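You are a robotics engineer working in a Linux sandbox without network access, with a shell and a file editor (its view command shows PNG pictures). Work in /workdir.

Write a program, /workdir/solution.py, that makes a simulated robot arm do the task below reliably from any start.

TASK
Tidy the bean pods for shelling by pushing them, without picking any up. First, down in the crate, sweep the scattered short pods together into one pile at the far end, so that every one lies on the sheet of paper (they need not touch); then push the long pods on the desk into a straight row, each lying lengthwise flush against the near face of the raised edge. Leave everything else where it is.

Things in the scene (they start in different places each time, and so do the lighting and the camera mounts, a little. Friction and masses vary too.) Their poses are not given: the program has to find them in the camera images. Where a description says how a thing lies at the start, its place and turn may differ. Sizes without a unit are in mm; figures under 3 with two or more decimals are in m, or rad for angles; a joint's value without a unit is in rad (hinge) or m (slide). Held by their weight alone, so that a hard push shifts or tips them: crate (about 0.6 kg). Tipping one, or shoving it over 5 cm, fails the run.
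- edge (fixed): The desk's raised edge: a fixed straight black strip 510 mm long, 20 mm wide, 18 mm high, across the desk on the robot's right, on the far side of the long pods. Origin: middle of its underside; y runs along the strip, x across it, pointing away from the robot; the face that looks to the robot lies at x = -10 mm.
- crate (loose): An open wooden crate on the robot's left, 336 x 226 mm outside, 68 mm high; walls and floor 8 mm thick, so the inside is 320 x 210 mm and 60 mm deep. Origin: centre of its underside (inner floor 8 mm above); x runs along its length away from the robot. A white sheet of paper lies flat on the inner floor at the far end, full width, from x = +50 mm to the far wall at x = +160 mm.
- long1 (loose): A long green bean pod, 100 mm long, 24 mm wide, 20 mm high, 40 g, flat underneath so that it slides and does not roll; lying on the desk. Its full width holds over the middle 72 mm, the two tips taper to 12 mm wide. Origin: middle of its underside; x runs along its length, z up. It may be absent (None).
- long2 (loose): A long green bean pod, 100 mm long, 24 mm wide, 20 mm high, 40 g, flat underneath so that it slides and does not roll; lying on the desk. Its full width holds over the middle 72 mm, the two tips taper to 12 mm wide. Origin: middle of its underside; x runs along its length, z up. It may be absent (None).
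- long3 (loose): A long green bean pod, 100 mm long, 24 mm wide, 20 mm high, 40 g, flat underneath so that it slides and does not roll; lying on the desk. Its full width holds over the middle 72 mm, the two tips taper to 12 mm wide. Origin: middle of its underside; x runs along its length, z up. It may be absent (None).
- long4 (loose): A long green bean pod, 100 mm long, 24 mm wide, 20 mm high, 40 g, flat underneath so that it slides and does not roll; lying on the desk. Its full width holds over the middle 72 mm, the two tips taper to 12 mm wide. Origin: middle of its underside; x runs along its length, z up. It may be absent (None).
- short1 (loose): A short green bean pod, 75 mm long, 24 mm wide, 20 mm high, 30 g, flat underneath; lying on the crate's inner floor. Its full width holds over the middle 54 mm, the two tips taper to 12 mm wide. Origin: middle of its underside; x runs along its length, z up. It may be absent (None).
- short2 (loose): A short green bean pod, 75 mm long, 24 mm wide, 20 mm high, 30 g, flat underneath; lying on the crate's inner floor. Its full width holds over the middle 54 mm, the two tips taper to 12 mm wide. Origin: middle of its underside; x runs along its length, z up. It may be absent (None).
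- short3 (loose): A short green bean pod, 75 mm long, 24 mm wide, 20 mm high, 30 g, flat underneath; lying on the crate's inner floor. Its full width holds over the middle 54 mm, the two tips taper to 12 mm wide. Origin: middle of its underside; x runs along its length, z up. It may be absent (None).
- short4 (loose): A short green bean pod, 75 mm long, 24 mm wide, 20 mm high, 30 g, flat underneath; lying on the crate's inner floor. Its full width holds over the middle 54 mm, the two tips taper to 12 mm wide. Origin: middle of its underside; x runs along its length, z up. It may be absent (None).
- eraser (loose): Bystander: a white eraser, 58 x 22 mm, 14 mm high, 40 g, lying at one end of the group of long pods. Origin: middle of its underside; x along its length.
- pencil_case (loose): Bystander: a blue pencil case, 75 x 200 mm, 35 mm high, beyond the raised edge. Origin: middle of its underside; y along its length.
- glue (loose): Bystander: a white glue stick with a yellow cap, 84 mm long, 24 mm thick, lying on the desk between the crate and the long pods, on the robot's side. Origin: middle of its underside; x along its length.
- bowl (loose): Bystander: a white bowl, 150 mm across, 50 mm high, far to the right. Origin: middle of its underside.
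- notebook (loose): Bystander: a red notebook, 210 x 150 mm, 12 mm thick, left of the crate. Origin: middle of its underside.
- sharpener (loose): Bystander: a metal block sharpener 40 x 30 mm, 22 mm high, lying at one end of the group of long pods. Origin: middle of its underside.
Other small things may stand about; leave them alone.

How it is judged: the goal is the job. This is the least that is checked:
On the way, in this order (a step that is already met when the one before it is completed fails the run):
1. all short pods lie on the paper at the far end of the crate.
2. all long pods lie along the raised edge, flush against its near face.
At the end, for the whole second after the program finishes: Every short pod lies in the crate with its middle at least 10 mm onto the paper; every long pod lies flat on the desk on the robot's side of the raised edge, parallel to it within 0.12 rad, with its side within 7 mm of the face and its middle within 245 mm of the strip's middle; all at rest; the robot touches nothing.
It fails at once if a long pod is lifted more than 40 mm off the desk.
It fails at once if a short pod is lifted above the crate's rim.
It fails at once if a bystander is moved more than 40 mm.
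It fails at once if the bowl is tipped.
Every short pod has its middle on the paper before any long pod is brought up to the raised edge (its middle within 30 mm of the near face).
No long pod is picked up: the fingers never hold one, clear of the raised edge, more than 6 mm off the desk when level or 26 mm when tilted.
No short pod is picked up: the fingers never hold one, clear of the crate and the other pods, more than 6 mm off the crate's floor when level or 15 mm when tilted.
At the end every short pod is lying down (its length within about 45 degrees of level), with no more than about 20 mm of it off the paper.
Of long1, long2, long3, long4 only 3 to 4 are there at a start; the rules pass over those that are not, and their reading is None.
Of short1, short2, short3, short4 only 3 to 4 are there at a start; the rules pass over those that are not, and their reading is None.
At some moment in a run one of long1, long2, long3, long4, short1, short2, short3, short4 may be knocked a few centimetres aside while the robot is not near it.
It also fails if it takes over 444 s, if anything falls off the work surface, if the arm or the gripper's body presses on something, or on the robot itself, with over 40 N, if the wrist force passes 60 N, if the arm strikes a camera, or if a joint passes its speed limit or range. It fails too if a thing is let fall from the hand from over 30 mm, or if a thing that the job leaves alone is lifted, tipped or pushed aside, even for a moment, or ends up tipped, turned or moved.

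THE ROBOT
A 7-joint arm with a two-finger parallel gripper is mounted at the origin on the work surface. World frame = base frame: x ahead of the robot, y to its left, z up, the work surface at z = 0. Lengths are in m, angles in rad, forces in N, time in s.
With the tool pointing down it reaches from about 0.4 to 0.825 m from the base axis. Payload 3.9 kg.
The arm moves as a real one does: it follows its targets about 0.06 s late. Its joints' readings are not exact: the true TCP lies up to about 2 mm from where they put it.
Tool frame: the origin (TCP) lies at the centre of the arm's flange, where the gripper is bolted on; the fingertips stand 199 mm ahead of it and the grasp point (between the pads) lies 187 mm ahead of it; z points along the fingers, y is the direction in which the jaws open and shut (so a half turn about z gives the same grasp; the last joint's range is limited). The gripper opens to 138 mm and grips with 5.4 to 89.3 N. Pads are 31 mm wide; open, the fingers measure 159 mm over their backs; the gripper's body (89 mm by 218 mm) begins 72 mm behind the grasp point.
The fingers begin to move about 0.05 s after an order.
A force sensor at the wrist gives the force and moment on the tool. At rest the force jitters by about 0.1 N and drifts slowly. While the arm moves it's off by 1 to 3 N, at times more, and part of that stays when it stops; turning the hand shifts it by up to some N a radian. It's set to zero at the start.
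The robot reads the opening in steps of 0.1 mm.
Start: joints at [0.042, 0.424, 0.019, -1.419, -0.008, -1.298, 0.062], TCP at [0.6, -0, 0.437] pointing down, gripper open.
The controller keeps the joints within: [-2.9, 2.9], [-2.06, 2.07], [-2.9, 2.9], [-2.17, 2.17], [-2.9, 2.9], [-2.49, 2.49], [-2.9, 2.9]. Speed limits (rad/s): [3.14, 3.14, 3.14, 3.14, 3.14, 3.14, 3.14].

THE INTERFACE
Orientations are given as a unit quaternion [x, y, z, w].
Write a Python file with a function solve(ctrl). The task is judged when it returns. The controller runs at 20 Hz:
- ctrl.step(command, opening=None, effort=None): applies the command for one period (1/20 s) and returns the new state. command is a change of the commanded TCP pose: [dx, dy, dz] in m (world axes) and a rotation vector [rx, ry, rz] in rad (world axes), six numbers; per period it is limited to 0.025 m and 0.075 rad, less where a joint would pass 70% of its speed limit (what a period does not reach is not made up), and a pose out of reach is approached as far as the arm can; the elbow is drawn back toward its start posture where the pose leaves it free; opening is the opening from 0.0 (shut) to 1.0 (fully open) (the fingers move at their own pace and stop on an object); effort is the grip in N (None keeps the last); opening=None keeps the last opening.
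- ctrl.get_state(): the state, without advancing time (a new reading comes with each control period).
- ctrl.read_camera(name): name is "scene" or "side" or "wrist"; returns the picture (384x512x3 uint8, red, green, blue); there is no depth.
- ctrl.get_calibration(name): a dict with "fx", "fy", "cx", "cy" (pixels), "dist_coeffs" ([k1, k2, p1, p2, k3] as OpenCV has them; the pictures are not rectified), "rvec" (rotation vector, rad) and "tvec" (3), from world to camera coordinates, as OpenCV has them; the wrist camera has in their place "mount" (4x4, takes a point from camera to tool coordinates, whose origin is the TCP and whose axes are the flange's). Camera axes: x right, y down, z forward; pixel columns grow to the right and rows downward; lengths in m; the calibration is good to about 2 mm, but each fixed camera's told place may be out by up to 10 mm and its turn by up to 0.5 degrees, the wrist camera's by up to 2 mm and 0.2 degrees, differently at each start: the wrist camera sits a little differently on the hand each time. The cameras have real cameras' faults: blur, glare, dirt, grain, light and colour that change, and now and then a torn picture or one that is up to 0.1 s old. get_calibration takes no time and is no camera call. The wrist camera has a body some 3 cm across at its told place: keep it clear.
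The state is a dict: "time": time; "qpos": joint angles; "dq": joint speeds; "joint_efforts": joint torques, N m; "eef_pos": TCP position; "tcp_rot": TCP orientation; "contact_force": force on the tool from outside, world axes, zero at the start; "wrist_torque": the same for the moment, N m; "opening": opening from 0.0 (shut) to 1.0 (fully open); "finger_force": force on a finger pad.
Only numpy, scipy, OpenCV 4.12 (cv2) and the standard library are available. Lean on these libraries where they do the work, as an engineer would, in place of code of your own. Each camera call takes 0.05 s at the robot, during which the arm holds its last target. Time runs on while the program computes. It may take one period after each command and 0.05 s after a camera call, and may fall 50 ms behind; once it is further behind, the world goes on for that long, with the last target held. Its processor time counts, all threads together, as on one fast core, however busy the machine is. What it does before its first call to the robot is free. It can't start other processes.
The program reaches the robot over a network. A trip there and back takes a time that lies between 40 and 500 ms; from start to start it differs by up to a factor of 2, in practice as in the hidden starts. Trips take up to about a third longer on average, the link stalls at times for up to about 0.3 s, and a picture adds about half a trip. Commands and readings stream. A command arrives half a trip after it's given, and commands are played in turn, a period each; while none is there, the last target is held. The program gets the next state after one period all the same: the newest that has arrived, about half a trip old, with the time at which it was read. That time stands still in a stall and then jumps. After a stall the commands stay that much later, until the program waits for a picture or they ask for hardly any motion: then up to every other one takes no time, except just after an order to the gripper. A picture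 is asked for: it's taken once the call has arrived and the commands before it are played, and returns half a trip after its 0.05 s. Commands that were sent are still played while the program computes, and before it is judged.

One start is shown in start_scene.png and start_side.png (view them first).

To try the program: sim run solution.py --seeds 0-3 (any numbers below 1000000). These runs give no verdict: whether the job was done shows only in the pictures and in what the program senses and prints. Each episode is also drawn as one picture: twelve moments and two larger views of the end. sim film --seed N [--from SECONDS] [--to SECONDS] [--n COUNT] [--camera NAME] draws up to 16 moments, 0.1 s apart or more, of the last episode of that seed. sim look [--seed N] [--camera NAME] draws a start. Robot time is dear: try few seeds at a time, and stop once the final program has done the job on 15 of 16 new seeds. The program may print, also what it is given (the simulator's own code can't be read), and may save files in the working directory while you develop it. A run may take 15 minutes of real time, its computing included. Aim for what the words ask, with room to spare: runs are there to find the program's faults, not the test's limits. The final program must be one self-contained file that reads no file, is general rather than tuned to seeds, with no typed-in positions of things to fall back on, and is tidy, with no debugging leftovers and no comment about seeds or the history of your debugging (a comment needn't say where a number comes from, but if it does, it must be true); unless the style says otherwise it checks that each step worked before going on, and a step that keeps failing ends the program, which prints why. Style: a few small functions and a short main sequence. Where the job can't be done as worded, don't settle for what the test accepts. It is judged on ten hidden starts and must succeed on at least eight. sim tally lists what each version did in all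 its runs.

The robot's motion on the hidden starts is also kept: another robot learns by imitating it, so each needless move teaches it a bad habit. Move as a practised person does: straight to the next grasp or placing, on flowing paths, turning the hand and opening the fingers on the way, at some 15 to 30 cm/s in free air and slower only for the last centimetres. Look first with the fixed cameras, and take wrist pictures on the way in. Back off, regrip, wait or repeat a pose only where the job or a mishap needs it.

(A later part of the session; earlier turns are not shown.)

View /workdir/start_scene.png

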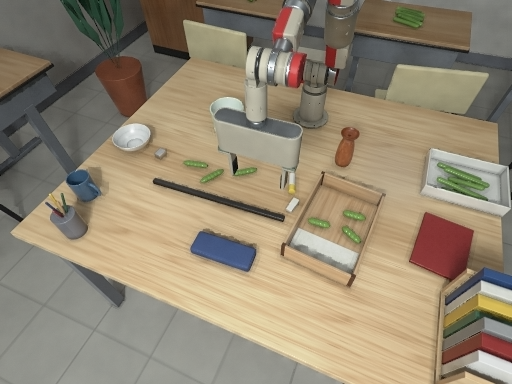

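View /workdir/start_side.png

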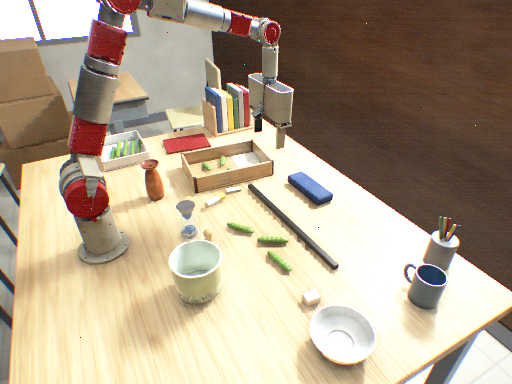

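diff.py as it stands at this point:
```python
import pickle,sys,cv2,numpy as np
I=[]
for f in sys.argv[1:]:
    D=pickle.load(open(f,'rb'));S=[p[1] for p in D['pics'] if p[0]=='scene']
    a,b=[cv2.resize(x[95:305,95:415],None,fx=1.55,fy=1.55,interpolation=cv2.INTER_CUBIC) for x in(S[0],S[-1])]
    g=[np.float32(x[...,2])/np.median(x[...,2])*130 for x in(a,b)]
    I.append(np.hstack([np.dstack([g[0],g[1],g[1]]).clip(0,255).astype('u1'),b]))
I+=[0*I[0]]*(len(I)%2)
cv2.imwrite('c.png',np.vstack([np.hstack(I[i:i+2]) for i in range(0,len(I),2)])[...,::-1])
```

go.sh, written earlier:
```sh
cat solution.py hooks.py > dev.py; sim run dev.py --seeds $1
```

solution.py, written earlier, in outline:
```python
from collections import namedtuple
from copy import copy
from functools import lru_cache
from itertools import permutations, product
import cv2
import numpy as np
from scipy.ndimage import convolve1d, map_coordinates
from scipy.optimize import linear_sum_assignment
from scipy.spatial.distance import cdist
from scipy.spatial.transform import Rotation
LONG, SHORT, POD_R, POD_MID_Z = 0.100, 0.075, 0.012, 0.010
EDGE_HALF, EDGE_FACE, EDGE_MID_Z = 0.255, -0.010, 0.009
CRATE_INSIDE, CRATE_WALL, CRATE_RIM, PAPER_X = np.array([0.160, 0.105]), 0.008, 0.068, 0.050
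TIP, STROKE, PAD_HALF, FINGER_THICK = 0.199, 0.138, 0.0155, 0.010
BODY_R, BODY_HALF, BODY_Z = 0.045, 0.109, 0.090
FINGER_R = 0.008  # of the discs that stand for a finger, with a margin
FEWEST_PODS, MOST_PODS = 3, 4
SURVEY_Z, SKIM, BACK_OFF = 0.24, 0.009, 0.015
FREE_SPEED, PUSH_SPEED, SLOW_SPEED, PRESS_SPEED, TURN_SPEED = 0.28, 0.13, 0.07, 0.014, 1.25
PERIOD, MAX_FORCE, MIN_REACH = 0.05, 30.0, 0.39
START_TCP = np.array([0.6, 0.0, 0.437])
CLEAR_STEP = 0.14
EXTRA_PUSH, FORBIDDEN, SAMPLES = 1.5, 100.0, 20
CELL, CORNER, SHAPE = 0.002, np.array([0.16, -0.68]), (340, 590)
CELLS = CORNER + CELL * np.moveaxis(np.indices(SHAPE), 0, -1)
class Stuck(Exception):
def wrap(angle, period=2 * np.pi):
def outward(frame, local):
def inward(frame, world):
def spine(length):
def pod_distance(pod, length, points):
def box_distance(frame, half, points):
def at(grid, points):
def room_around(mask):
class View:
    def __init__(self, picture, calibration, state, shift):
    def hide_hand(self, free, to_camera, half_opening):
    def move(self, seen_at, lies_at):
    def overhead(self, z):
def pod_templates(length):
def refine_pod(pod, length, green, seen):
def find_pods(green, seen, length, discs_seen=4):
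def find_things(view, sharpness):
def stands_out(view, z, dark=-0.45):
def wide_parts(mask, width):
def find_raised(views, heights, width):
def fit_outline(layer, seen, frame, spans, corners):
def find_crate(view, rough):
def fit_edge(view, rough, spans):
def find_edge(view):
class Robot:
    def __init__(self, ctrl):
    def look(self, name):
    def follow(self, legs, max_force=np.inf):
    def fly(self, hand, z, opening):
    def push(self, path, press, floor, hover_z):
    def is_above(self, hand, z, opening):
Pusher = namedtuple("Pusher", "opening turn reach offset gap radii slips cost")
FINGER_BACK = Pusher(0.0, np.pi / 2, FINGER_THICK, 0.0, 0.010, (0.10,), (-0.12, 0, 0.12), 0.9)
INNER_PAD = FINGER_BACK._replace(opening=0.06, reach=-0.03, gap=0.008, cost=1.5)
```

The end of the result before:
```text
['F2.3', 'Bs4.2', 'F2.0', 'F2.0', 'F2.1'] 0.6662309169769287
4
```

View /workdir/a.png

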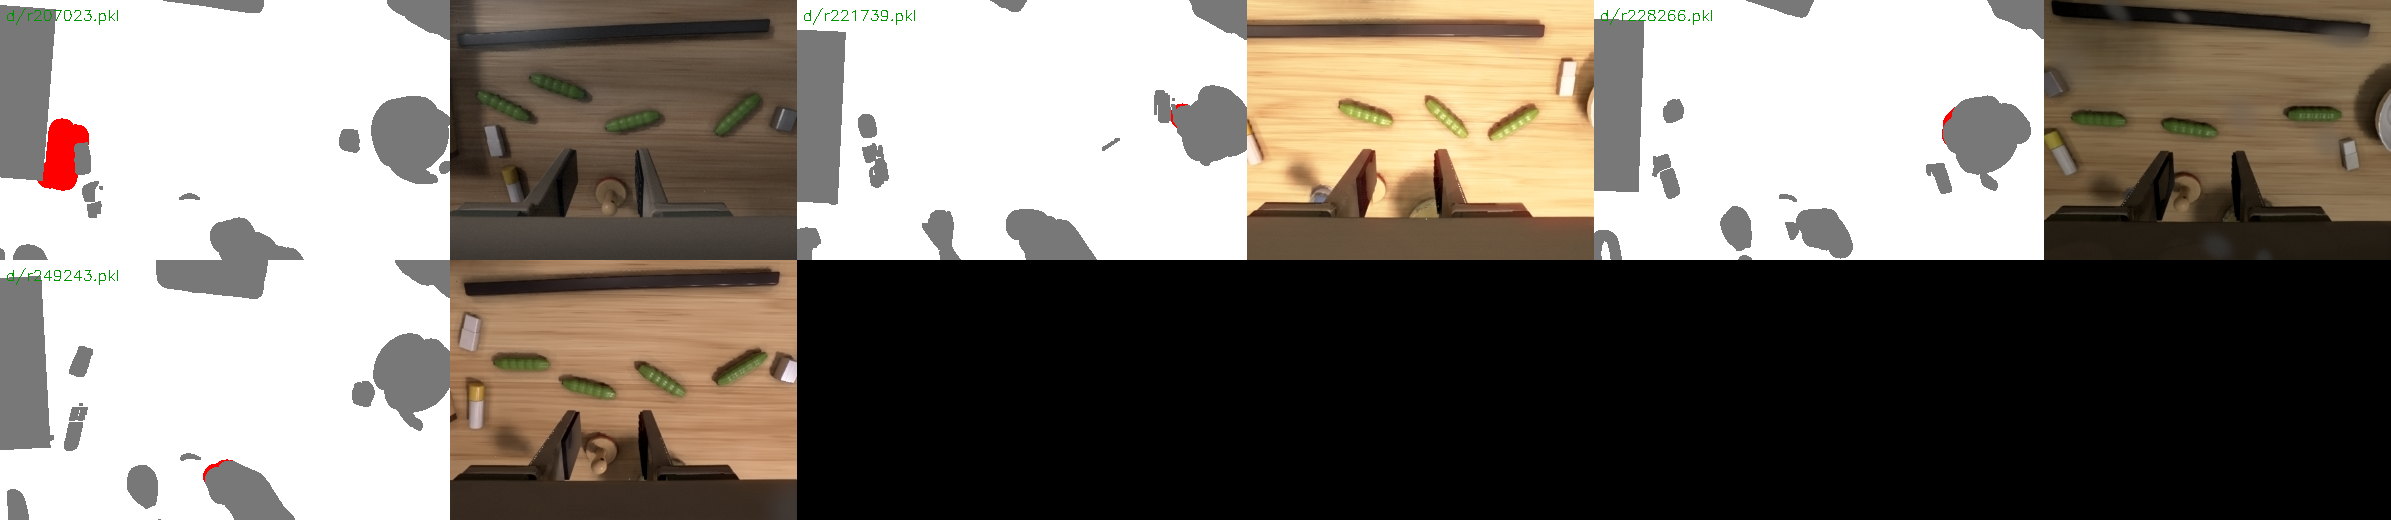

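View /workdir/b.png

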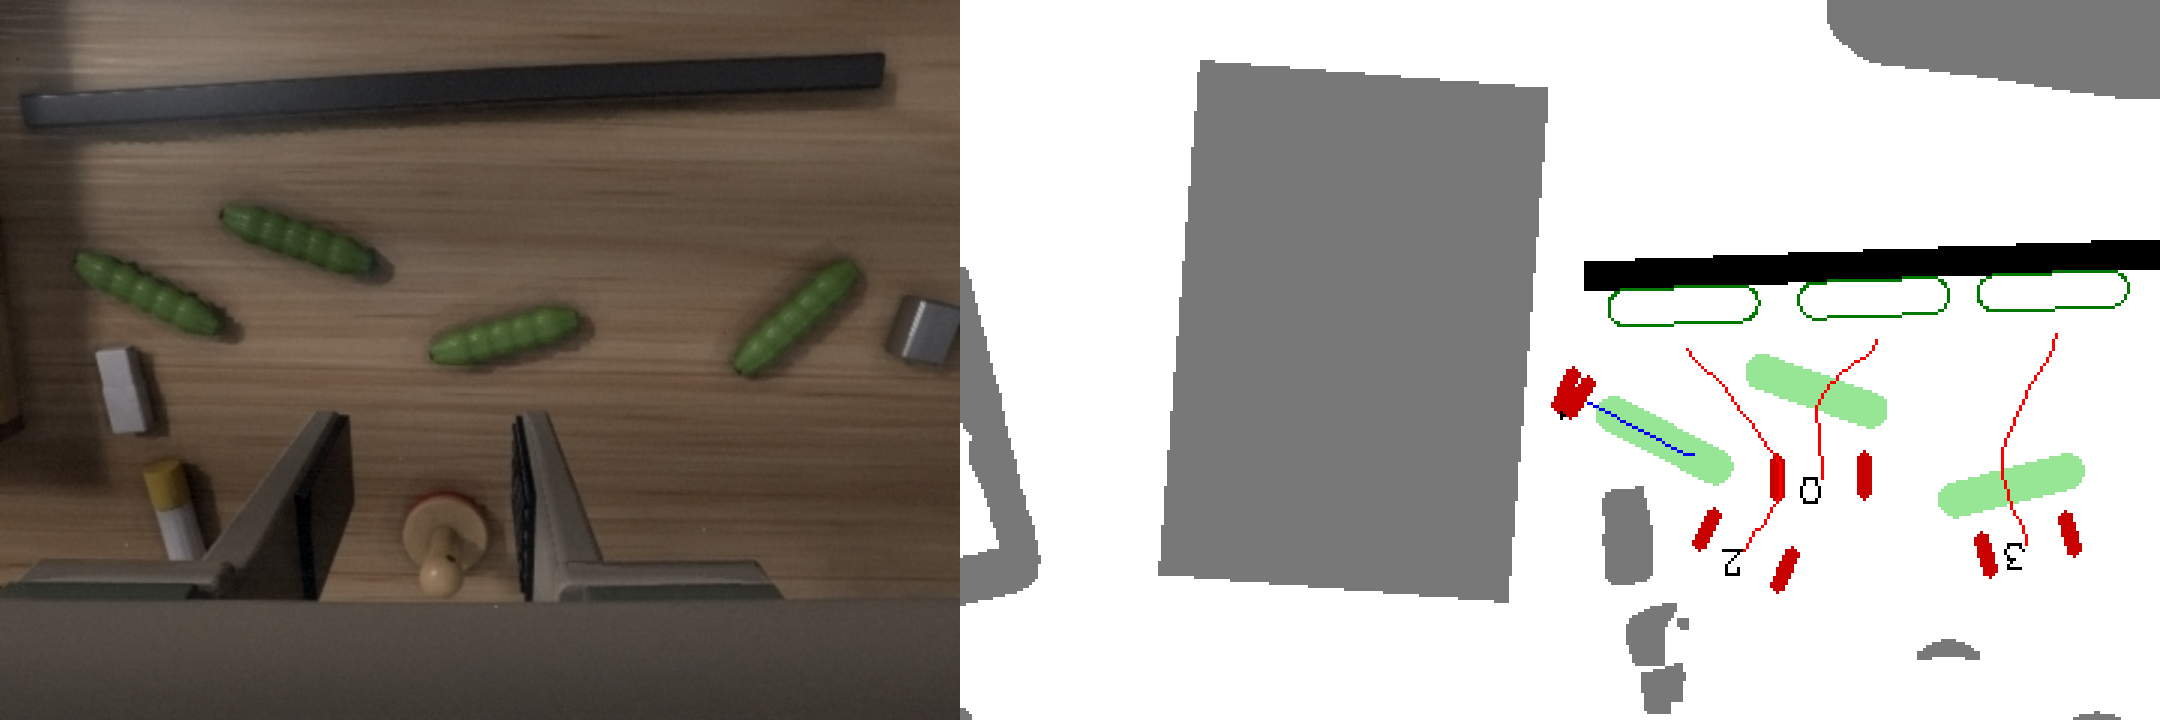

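```bash
cd /workdir && sh go.sh 138-138 > runa.log; sh go.sh 150-153 >> runa.log; cut -c1-150 runa.log | grep -v '^ *[0-9.]* look z0.0'; python3 diff.py $(grep -ho 'd/r.*pkl' runa.log)
```

View /workdir/c.png

```text
seed 138: ran (63.38 s, 4.31 s of it while the program computed)
  peaks (forces smoothed over 0.04 s; joint_speed as a share of its limit): {'wrist_N': 7.91, 'joint_speed': 0.38}
  printed:
      3.3 look z0.24 short moved [ 9  9 11] n3 frame (538.0 236.4 -0.08)[[15, 54], [-58, -45], [2, -60]] 
      9.9 PUSH F c1.1 turn 0.28 len 168 err(along,across,ang) (-3.8 -0.8 0.03) now (98.8 -52.4 0.03) F [ 0. -0. -0.] n3 plan 0.18s 
     15.6 PUSH F c0.6 turn -0.22 len 125 err(along,across,ang) (-7.2 -1.2 -0.05) now (116.2 20.5 -0.05) F [ 0. -0. -1.] n3 plan 0.05s 
     18.9 look z0.24 long  moved [3 3 3 9] n4 frame (585.1 -172.2 0.04)[[-112, 207], [-83, 104], [-147, -213], [-151, -23]] 
       scene crate [[116, 20], [99, -53], [116, -57]] wrist [[116, 21], [117, -60], [97, -55]]
     28.8 PUSH F c0.6 turn 0.00 len 190 err(along,across,ang) (-1.5 -3.2 -0.01) now (-20.1 -115.6 -0.01) F [ 0. -0. -1.] n4 plan 0.65s 
     35.6 PUSH F c2.0 turn -0.29 len 160 err(along,across,ang) (-6.5 -2.8 -0.01) now (-20.0 -221.6 -0.01) F [ 0. -0. -1.] n4 plan 0.47s 
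     41.4 PUSH Bs c1.9 turn 0.00 len 40 err(along,across,ang) (3.1 -1.4 -0.04) now (-95.8 76.3 -0.42) F [ 0. -1. -0.] n4 plan 0.27s 
     46.9 PUSH F c0.2 turn 0.42 len 88 err(along,across,ang) (-0.7 -2.0 -0.01) now (-19.9 68.6 -0.01) F [ 0. -0. -0.] n4 plan 0.06s 
     52.4 PUSH Bs c2.5 turn 0.00 len 90 err(along,across,ang) (2.2 -1.2 -0.03) now (-156.8 136.5 -0.57) F [ 0. -1. -0.] n4 plan 0.20s 
     59.1 PUSH F c0.5 turn 0.56 len 175 err(along,across,ang) (1.4 -1.9 -0.01) now (-19.7 184.0 -0.01) F [ 0. -0. -0.] n4 plan 0.25s 
     61.5 look z0.24 long  moved [0 1 0 1] n4 frame (584.9 -172.3 0.05)[[-20, 70], [-20, -116], [-20, -220], [-19, 184]] 
       scene crate [[116, 20], [89, -52], [109, -57]] wrist [[116, 21], [117, -60], [97, -55]]
    Done: 3 short pods on the paper, 4 long pods along the edge.
    d/r207023.pkl
seed 138 drawn, picture: /workdir/pics/film_55_138.png
1 run
seed 150: ran (47.18 s, 1.87 s of it while the program computed)
  peaks (forces smoothed over 0.04 s; joint_speed as a share of its limit): {'wrist_N': 12.62, 'joint_speed': 0.38}
  printed:
      4.3 look z0.24 short moved [10 12 10] n3 frame (484.7 329.4 -0.09)[[2, 60], [-71, -58], [-65, 61]] 
     11.5 PUSH F c1.5 turn 0.00 len 188 err(along,across,ang) (-6.7 -6.6 -0.07) now (104.6 52.5 -0.07) F [ 0.  0. -1.] n3 plan 0.21s 
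     18.1 PUSH F c0.7 turn 0.00 len 204 err(along,across,ang) (2.5 -0.7 -0.01) now (115.7 -28.8 -0.01) F [ 1.  0. -0.] n3 plan 0.07s 
     21.6 look z0.24 long  moved [6 5 9] n3 frame (608.3 -196.4 -0.04)[[-116, -221], [-133, 95], [-193, 208]] 
       scene crate [[114, -28], [102, 54]] wrist [[116, -29], [123, 59], [104, 55]]
     28.6 PUSH F c0.4 turn -0.50 len 135 err(along,across,ang) (4.9 2.0 -0.00) now (-21.1 75.8 -0.01) F [ 0.  0. -0.] n3 plan 0.09s 
     35.5 PUSH F c0.3 turn 0.19 len 184 err(along,across,ang) (-2.1 0.3 -0.00) now (-20.5 186.2 -0.00) F [ 1.  0. -0.] n3 plan 0.06s 
     42.5 PUSH F c0.2 turn -0.84 len 115 err(along,across,ang) (-1.4 -0.8 0.01) now (-21.0 -195.4 0.01) F [ 1.  0. -0.] n3 plan 0.03s 
     45.1 look z0.24 long  moved [3 2 1] n3 frame (604.7 -196.3 -0.04)[[-20, 187], [-21, -192], [-20, 76]] 
       scene crate [[114, -28], [102, 54]] wrist [[116, -29], [123, 59], [104, 55]]
    Done: 3 short pods on the paper, 3 long pods along the edge.
    d/r244348.pkl
seed 151: ran (60.44 s, 2.52 s of it while the program computed)
  peaks (forces smoothed over 0.04 s; joint_speed as a share of its limit): {'wrist_N': 10.7, 'joint_speed': 0.43}
  printed:
      4.5 look z0.24 short moved [5 6 3 7] n4 frame (502.9 330.4 0.04)[[5, 54], [-63, 46], [-2, -54], [-73, -61]] 
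     11.9 PUSH F c0.9 turn 0.00 len 176 err(along,across,ang) (-3.1 -3.7 -0.05) now (101.7 41.2 -0.05) F [ 0.  0. -0.] n4 plan 0.31s 
     18.7 PUSH F c1.3 turn 0.00 len 191 err(along,across,ang) (-11.2 -0.4 -0.03) now (98.4 -56.8 -0.03) F [ 0. -0. -0.] n4 plan 0.15s 
     22.2 look z0.24 long  moved [ 1  6 10 12] n4 frame (639.6 -239.9 0.02)[[-265, -84], [-186, -20], [-165, 289], [-225, 166]] 
       scene crate [[98, -56], [100, 44], [115, -59], [116, 50]] wrist [[123, 52], [98, -57], [119, -61], [102, 44]]
     30.1 PUSH B c1.2 turn 0.21 len 175 err(along,across,ang) (-4.1 -0.2 0.00) now (-21.3 -55.0 0.00) F [ 0. -0. -0.] n4 plan 0.18s 
     38.4 PUSH F c0.5 turn -0.01 len 272 err(along,across,ang) (0.2 -1.5 0.01) now (-21.4 -175.8 0.00) F [ 0. -0. -0.] n4 plan 0.13s 
     48.1 PUSH F c0.4 turn 0.86 len 191 err(along,across,ang) (0.6 -0.4 0.00) now (-20.8 68.3 0.00) F [ 0. -0. -0.] n4 plan 0.08s 
     55.7 PUSH F c0.7 turn -0.44 len 203 err(along,across,ang) (5.7 0.1 0.00) now (-20.5 199.7 0.00) F [ 0. -0. -0.] n4 plan 0.03s 
     58.3 look z0.24 long  moved [1 2 1 3] n4 frame (637.7 -239.9 0.02)[[-20, 67], [-20, -54], [-21, 198], [-21, -179]] 
       scene crate [[98, -56], [100, 44], [115, -59], [116, 51]] wrist [[123, 52], [98, -57], [119, -61], [102, 44]]
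    Done: 4 short pods on the paper, 4 long pods along the edge.
    d/r240908.pkl
seed 152: ran (42.46 s, 1.57 s of it while the program computed)
  peaks (forces smoothed over 0.04 s; joint_speed as a share of its limit): {'wrist_N': 12.1, 'joint_speed': 0.35}
  printed:
      3.7 look z0.24 short moved [7 7 6] n3 frame (473.7 269.6 0.02)[[11, -58], [-66, 54], [-61, -61]] 
     10.7 PUSH F c1.0 turn 0.00 len 182 err(along,across,ang) (-6.8 -1.0 -0.02) now (99.0 -48.9 -0.02) F [ 0. -0. -0.] n3 plan 0.19s 
     17.5 PUSH F c0.9 turn 0.00 len 215 err(along,across,ang) (4.9 -0.2 -0.01) now (115.2 41.6 -0.01) F [ 0. -0. -0.] n3 plan 0.07s 
     21.1 look z0.24 long  moved [16  3] n3 frame (561.7 -233.6 -0.05)[[-59, -151], [-103, 125], [-96, 0]] 
       scene crate [[112, 41], [99, -45]] wrist [[115, 42], [98, -50], [120, -50]]
     27.0 PUSH F c0.1 turn -0.01 len 50 err(along,across,ang) (-2.2 -2.1 0.01) now (-19.9 -152.5 0.01) F [ 0. -0. -1.] n3 plan 0.05s 
     32.6 PUSH F c0.2 turn -0.31 len 92 err(along,across,ang) (0.0 -0.9 0.00) now (-20.4 2.6 0.00) F [ 0. -0. -0.] n3 plan 0.03s 
     38.2 PUSH F c0.2 turn 0.26 len 99 err(along,across,ang) (-0.2 -0.2 0.00) now (-20.2 120.9 -0.00) F [ 0. -0. -1.] n3 plan 0.02s 
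     40.5 look z0.24 long  moved [1 0 1] n3 frame (562.3 -233.6 -0.04)[[-20, 121], [-19, -153], [-20, 2]] 
       scene crate [[112, 41], [99, -45]] wrist [[115, 42], [98, -50], [120, -50]]
    Done: 3 short pods on the paper, 3 long pods along the edge.
    d/r205621.pkl
seed 153: stopped at 42.48 s: the force at the wrist passed 60 N (42.48 s, 2.23 s of it while the program computed)
  peaks (forces smoothed over 0.04 s; joint_speed as a share of its limit): {'wrist_N': 60.1, 'joint_speed': 0.41}
  printed:
      3.9 look z0.24 short moved [1 2 2] n3 frame (499.2 320.0 0.00)[[-66, -53], [14, 53], [1, -63]] 
     10.9 PUSH F c1.3 turn 0.00 len 185 err(along,across,ang) (1.7 -3.0 0.05) now (101.0 -52.5 0.05) F [ 0. -0. -1.] n3 plan 0.16s 
     16.4 PUSH F c0.5 turn 0.06 len 117 err(along,across,ang) (-1.6 -0.1 -0.04) now (115.1 30.9 -0.04) F [ 0. -0. -1.] n3 plan 0.05s 
     20.1 look z0.24 long  moved [ 1  5 11] n3 frame (641.5 -174.1 0.04)[[-136, 200], [-207, -246], [-231, -20]] 
       scene crate [[114, 33], [98, -49], [116, -60]] wrist [[115, 31], [98, -52], [118, -63]]
     31.0 PUSH B c1.3 turn -0.55 len 206 err(along,across,ang) (0.0 0.2 -0.00) now (-22.0 -186.2 0.00) F [ 0. -1. -1.] n3 plan 0.49s 
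     38.9 PUSH F c0.4 turn -0.62 len 223 err(along,across,ang) (-1.6 -0.1 0.00) now (-21.0 -5.4 0.00) F [ 0.  0. -1.] n3 plan 0.07s 
    d/r215708.pkl
seed 150 drawn, picture: /workdir/pics/film_59_150.png
seed 151 drawn, picture: /workdir/pics/film_59_151.png
seed 152 drawn, picture: /workdir/pics/film_59_152.png
seed 153 drawn, picture: /workdir/pics/film_59_153.png
4 run
```

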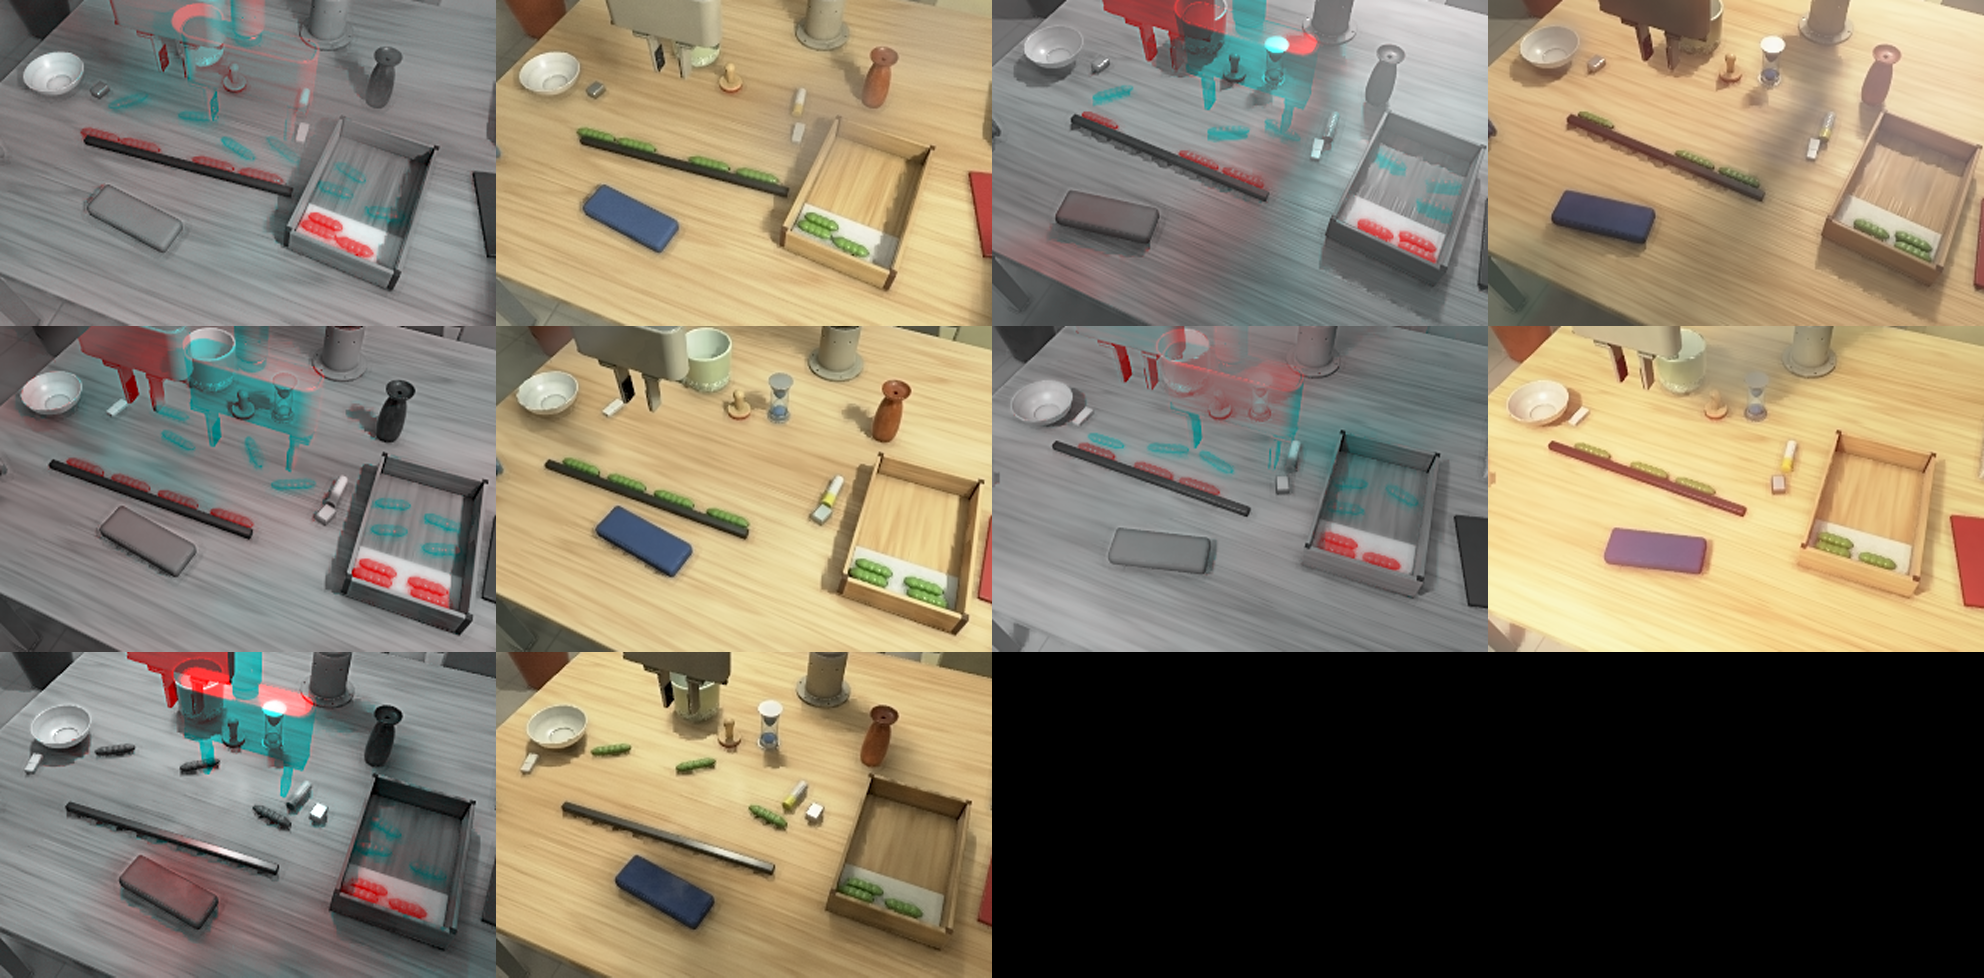

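```bash
cd /workdir && tail -14 runa.log | cut -c1-150; python3 show.py d/r215708.pkl a.png; python3 - <<'E'
import pickle,numpy as np
D=pickle.load(open('d/r215708.pkl','rb'))
for c,s in D['log'][-14:]:print(round(s['time'],2),s['eef_pos'].round(3),s['contact_force'].round(0),s['opening'])
print(D['ev'][-1][6]['hand'][:3],D['ev'][-1][6]['cost'])
E
```

View /workdir/a.png

```text
     20.1 look z0.24 long  moved [ 1  5 11] n3 frame (641.5 -174.1 0.04)[[-136, 200], [-207, -246], [-231, -20]] 
       scene crate [[114, 33], [98, -49], [116, -60]] wrist [[115, 31], [98, -52], [118, -63]]
     23.3 look z0.06 long  moved [0 6 0] n3 frame (641.5 -174.1 0.04) 
     26.3 look z0.06 long  moved [0 0 0] n3 frame (641.5 -174.1 0.04) 
     31.0 PUSH B c1.3 turn -0.55 len 206 err(along,across,ang) (0.0 0.2 -0.00) now (-22.0 -186.2 0.00) F [ 0. -1. -1.] n3 plan 0.49s 
     34.2 look z0.06 long  moved [0 0 4] n3 frame (641.4 -174.1 0.04) 
     38.9 PUSH F c0.4 turn -0.62 len 223 err(along,across,ang) (-1.6 -0.1 0.00) now (-21.0 -5.4 0.00) F [ 0.  0. -1.] n3 plan 0.07s 
     41.2 look z0.06 long  moved [0 0 1] n3 frame (640.6 -174.1 0.04) 
    d/r215708.pkl
seed 150 drawn, picture: /workdir/pics/film_59_150.png
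seed 151 drawn, picture: /workdir/pics/film_59_151.png
seed 152 drawn, picture: /workdir/pics/film_59_152.png
seed 153 drawn, picture: /workdir/pics/film_59_153.png
4 run
41.66 [0.458 0.028 0.259] [ 1. -0. -0.] 0.34771042302660266
41.71 [0.458 0.028 0.259] [ 1. -0. -0.] 0.34771042302660266
41.76 [0.458 0.028 0.259] [ 0. -0. -0.] 0.34771042302660266
41.81 [0.458 0.028 0.259] [ 0. -0. -1.] 0.34771042302660266
41.86 [0.458 0.028 0.258] [ 0. -0.  1.] 0.34771042302660266
41.91 [0.458 0.028 0.255] [ 0. -1.  0.] 0.34771042302660266
41.96 [0.458 0.027 0.25 ] [ 1. -1.  0.] 0.34771042302660266
42.01 [0.458 0.027 0.244] [ 0. -0. -1.] 0.34771042302660266
42.06 [0.458 0.026 0.238] [ 0. -0. -1.] 0.34771042302660266
42.11 [0.458 0.026 0.232] [ 0. -0. -1.] 0.34771042302660266
42.16 [0.458 0.026 0.226] [ 0. -0. -1.] 0.34771042302660266
42.21 [0.459 0.026 0.223] [-4.  2. 42.] 0.34771042302660266
42.26 [0.462 0.025 0.222] [-9. -1. 56.] 0.34771042302660266
42.31 [0.469 0.024 0.22 ] [23.  0. -0.] 0.34771042302660266
[[ 0.45764708  0.02751713 -0.19658081]
 [ 0.46941597  0.02517333 -0.19658081]
 [ 0.47531293  0.0236482  -0.18052279]] 1.8173056199628184
```

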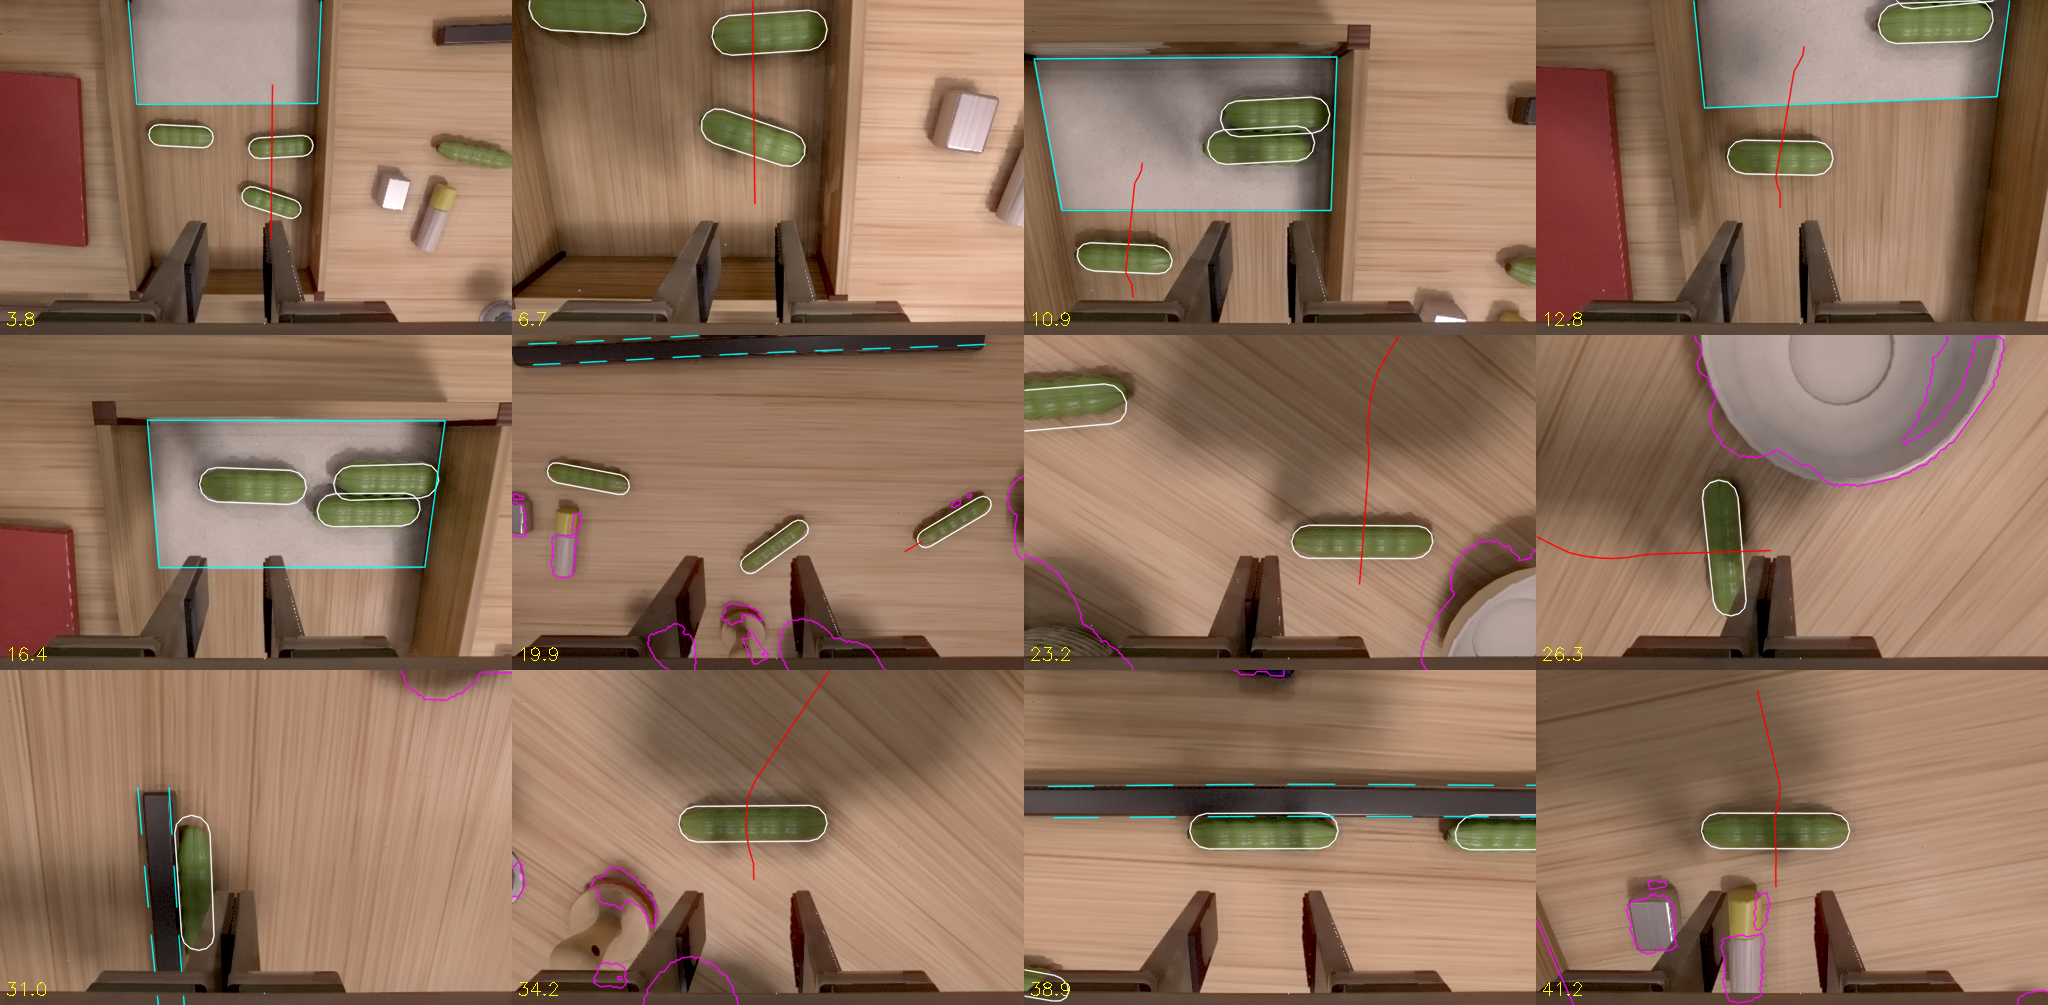

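```bash
cd /workdir && cat > t13.py <<'E'
import pickle,glob
from solution import *
import matplotlib; 
E
python3 -c "import matplotlib" 2>&1; cat > t13.py <<'E'
import pickle,glob
from solution import *
P=[];T=[]
for f in sorted(glob.glob('d/r*.pkl')):
    D=pickle.load(open(f,'rb'))
    if [p[0] for p in D["pics"][:5]]!=["scene","side","wrist","wrist","scene"]:continue
    # locate the cap in the crate survey
    n,im,s=D['pics'][3];v=View(im,D['cal'][n],s,0);g,b,br,seen=v.overhead(.014)
    y=cv2.blur((-b-1.0*np.maximum(g,0))*seen*(CELLS[...,1]<.17)*(br>-.9),(7,7));c=CELLS[np.unravel_index(y.argmax(),SHAPE)]
    out=[];pod=[]
    for k,(n,im,s) in enumerate(D['pics']):
        if n=='side' or (n=='scene' and k!=4):continue
        v=View(im,D['cal'][n],s,np.zeros(2));g,b,br,seen=v.overhead(.014)
        m=(np.linalg.norm(CELLS-c,axis=2)<.016)
        if not seen[m].all():continue
        yy=cv2.blur(-b,(3,3));sel=m&(yy>=np.percentile(yy[m],70))
        out.append('%s(%.2f %.2f %.2f)'%(n[0],np.median(g[sel]),np.median(b[sel]),np.median(br[sel])))
        p=g>.3
        if p.sum()>200:pod.append((np.median(g[p]),np.median(b[p]),np.median(br[p])))
    print(f[3:9],' '.join(out[:7]),'pod',np.median(pod,0).round(2))
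E
python3 t13.py
```

```text
Traceback (most recent call last):
  File "<string>", line 1, in <module>
    import matplotlib
ModuleNotFoundError: No module named 'matplotlib'
163684 w(-0.00 -0.68 -0.42) s(-0.00 -0.24 -0.11) w(0.09 -0.45 0.06) pod [ 0.41 -0.19 -0.64]
168943 w(0.05 -0.47 0.04) s(-0.04 -0.81 -0.55) w(0.10 -0.41 0.32) w(0.06 -0.20 0.24) w(0.04 -0.49 0.13) pod [ 0.36 -0.15 -0.47]
172624 w(0.02 -0.60 -0.03) s(0.03 -0.26 0.03) w(0.04 -0.50 0.02) pod [ 0.39 -0.2  -0.51]
174192 w(0.08 -0.35 -0.09) s(0.02 -0.41 -0.38) w(0.12 -0.37 0.07) pod [ 0.4  -0.16 -0.53]
175449 w(-0.07 -0.62 -0.42) s(-0.06 -0.49 -0.52) w(-0.05 -0.64 -0.30) w(0.03 -0.07 -0.18) w(-0.01 -0.49 -0.25) w(-0.04 -0.50 -0.31) pod [ 0.37 -0.15 -0.51]
189823 w(0.07 -0.45 -0.29) s(0.03 -0.46 -0.41) w(0.09 -0.41 -0.24) w(0.10 -0.45 -0.34) w(0.12 -0.45 -0.22) pod [ 0.4  -0.11 -0.65]
199588 w(-0.01 -0.55 -0.08) s(0.01 -0.37 -0.02) w(0.01 -0.58 0.00) w(-0.03 -0.63 -0.17) pod [ 0.41 -0.17 -0.54]
200423 w(-0.03 -0.47 -0.32) s(-0.04 -0.30 -0.44) w(0.02 -0.49 -0.09) pod [ 0.39 -0.09 -0.45]
205621 w(-0.03 -0.71 -0.37) s(-0.07 -0.36 -0.17) w(-0.00 -0.68 -0.33) pod [ 0.42 -0.18 -0.6 ]
206922 w(-0.02 -0.56 -0.21) s(-0.01 -0.33 -0.02) w(0.00 -0.54 -0.20) w(0.03 -0.53 -0.00) w(0.01 -0.58 -0.21) w(0.03 -0.53 -0.22) w(0.01 -0.57 -0.40) pod [ 0.38 -0.13 -0.57]
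207023 s(-0.00 0.07 -0.25) w(-0.02 -0.48 0.04) w(-0.03 -0.50 -0.19) pod [ 0.4  -0.14 -0.38]
208744 w(0.07 -0.41 0.03) s(0.04 -0.10 -0.06) w(0.08 -0.42 0.14) w(0.06 -0.42 0.04) w(0.08 -0.44 0.24) pod [ 0.39 -0.14 -0.61]
210767 w(0.03 -0.59 -0.55) s(0.07 -0.25 -0.38) w(0.09 -0.42 -0.08) w(0.09 -0.48 -0.45) w(0.11 -0.63 -0.22) pod [ 0.42 -0.17 -0.54]
213637 w(0.09 -0.43 -0.01) s(0.03 -0.17 -0.25) w(0.09 -0.52 -0.26) w(0.05 -0.72 -0.48) w(0.01 -0.74 -0.46) w(0.01 -0.74 -0.51) pod [ 0.41 -0.23 -0.72]
215708 w(0.04 -0.50 -0.22) s(0.08 -0.35 -0.36) w(0.13 -0.45 -0.04) pod [ 0.35 -0.15 -0.62]
217623 w(0.06 -0.51 -0.16) s(0.05 -0.35 0.00) w(0.07 -0.50 -0.10) pod [ 0.43 -0.13 -0.57]
221739 s(-0.14 -0.12 -0.56) pod nan
223121 w(-0.06 -0.10 -0.17) w(-0.03 -0.04 -0.10) s(-0.01 -0.03 -0.01) pod [ 0.35 -0.16 -0.56]
225256 w(-0.01 -0.37 0.01) s(-0.06 -0.36 -0.25) w(-0.01 -0.43 0.15) w(0.04 -0.54 -0.07) pod [ 0.42 -0.15 -0.65]
228266 w(-0.03 -0.68 -0.27) s(-0.03 -0.49 -0.33) w(0.08 -0.58 -0.36) w(0.05 -0.52 -0.08) pod [ 0.39 -0.22 -0.67]
229405 w(-0.02 -0.52 -0.16) s(0.01 -0.23 -0.23) w(0.07 -0.41 0.19) pod [ 0.36 -0.15 -0.51]
231689 w(0.05 -0.47 -0.07) s(0.03 -0.37 -0.00) w(0.10 -0.36 -0.04) w(0.07 -0.49 0.08) w(0.07 -0.16 -0.11) w(0.07 -0.16 -0.05) pod [ 0.4  -0.09 -0.55]
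233962 w(-0.18 -0.68 -0.46) s(-0.03 -0.28 -0.06) w(-0.07 -0.45 -0.27) pod [ 0.35 -0.13 -0.44]
234312 w(-0.02 -0.64 -0.15) s(-0.00 -0.37 0.08) w(0.00 -0.50 0.14) pod [ 0.41 -0.22 -0.51]
234550 w(-0.02 -0.68 -0.31) w(-0.03 -0.68 -0.61) s(0.02 -0.28 0.02) w(-0.02 -0.62 -0.55) w(0.01 -0.56 -0.30) pod [ 0.42 -0.26 -0.62]
236298 w(0.05 -0.45 -0.03) w(0.05 -0.43 0.03) s(0.02 -0.31 0.01) w(0.07 -0.27 0.07) pod [ 0.4  -0.12 -0.5 ]
236847 w(-0.05 -0.72 -0.34) s(-0.02 -0.39 -0.25) w(0.03 -0.45 0.09) w(0.02 -0.48 0.10) w(0.02 -0.48 0.08) pod [ 0.39 -0.23 -0.57]
237809 w(0.12 -0.50 0.06) s(0.06 -0.36 0.02) w(0.14 -0.43 0.04) pod [ 0.37 -0.19 -0.53]
240908 w(-0.06 -0.07 -0.30) s(-0.05 -0.06 -0.18) w(-0.06 -0.07 -0.53) w(-0.05 -0.06 -0.08) pod [ 0.42 -0.17 -0.49]
243902 w(-0.12 -0.67 -0.42) s(-0.06 -0.49 -0.34) w(-0.06 -0.64 -0.36) w(-0.08 -0.83 -0.47) pod [ 0.4  -0.2  -0.53]
244348 w(0.03 -0.71 -0.34) s(0.07 -0.01 -0.30) w(0.07 -0.66 -0.09) w(0.07 -0.64 -0.23) pod [ 0.4  -0.21 -0.47]
246368 w(0.01 -0.50 -0.04) s(0.01 -0.33 -0.13) w(-0.01 -0.56 -0.25) w(-0.01 -0.56 -0.25) pod [ 0.36 -0.17 -0.6 ]
249243 w(-0.11 -0.62 -0.24) s(-0.11 -0.50 -0.32) w(-0.08 -0.62 -0.18) w(-0.01 -0.43 -0.19) w(-0.02 -0.50 -0.08) w(-0.01 -0.43 -0.08) pod [ 0.38 -0.18 -0.65]
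275465 w(0.04 -0.56 -0.04) s(0.03 -0.33 -0.01) w(0.11 -0.52 0.00) w(0.05 -0.58 0.02) pod [ 0.46 -0.17 -0.52]
numpy/_core/fromnumeric.py:3860: RuntimeWarning: Mean of empty slice.
  return _methods._mean(a, axis=axis, dtype=dtype,
numpy/_core/_methods.py:144: RuntimeWarning: invalid value encountered in scalar divide
  ret = ret.dtype.type(ret / rcount)
```

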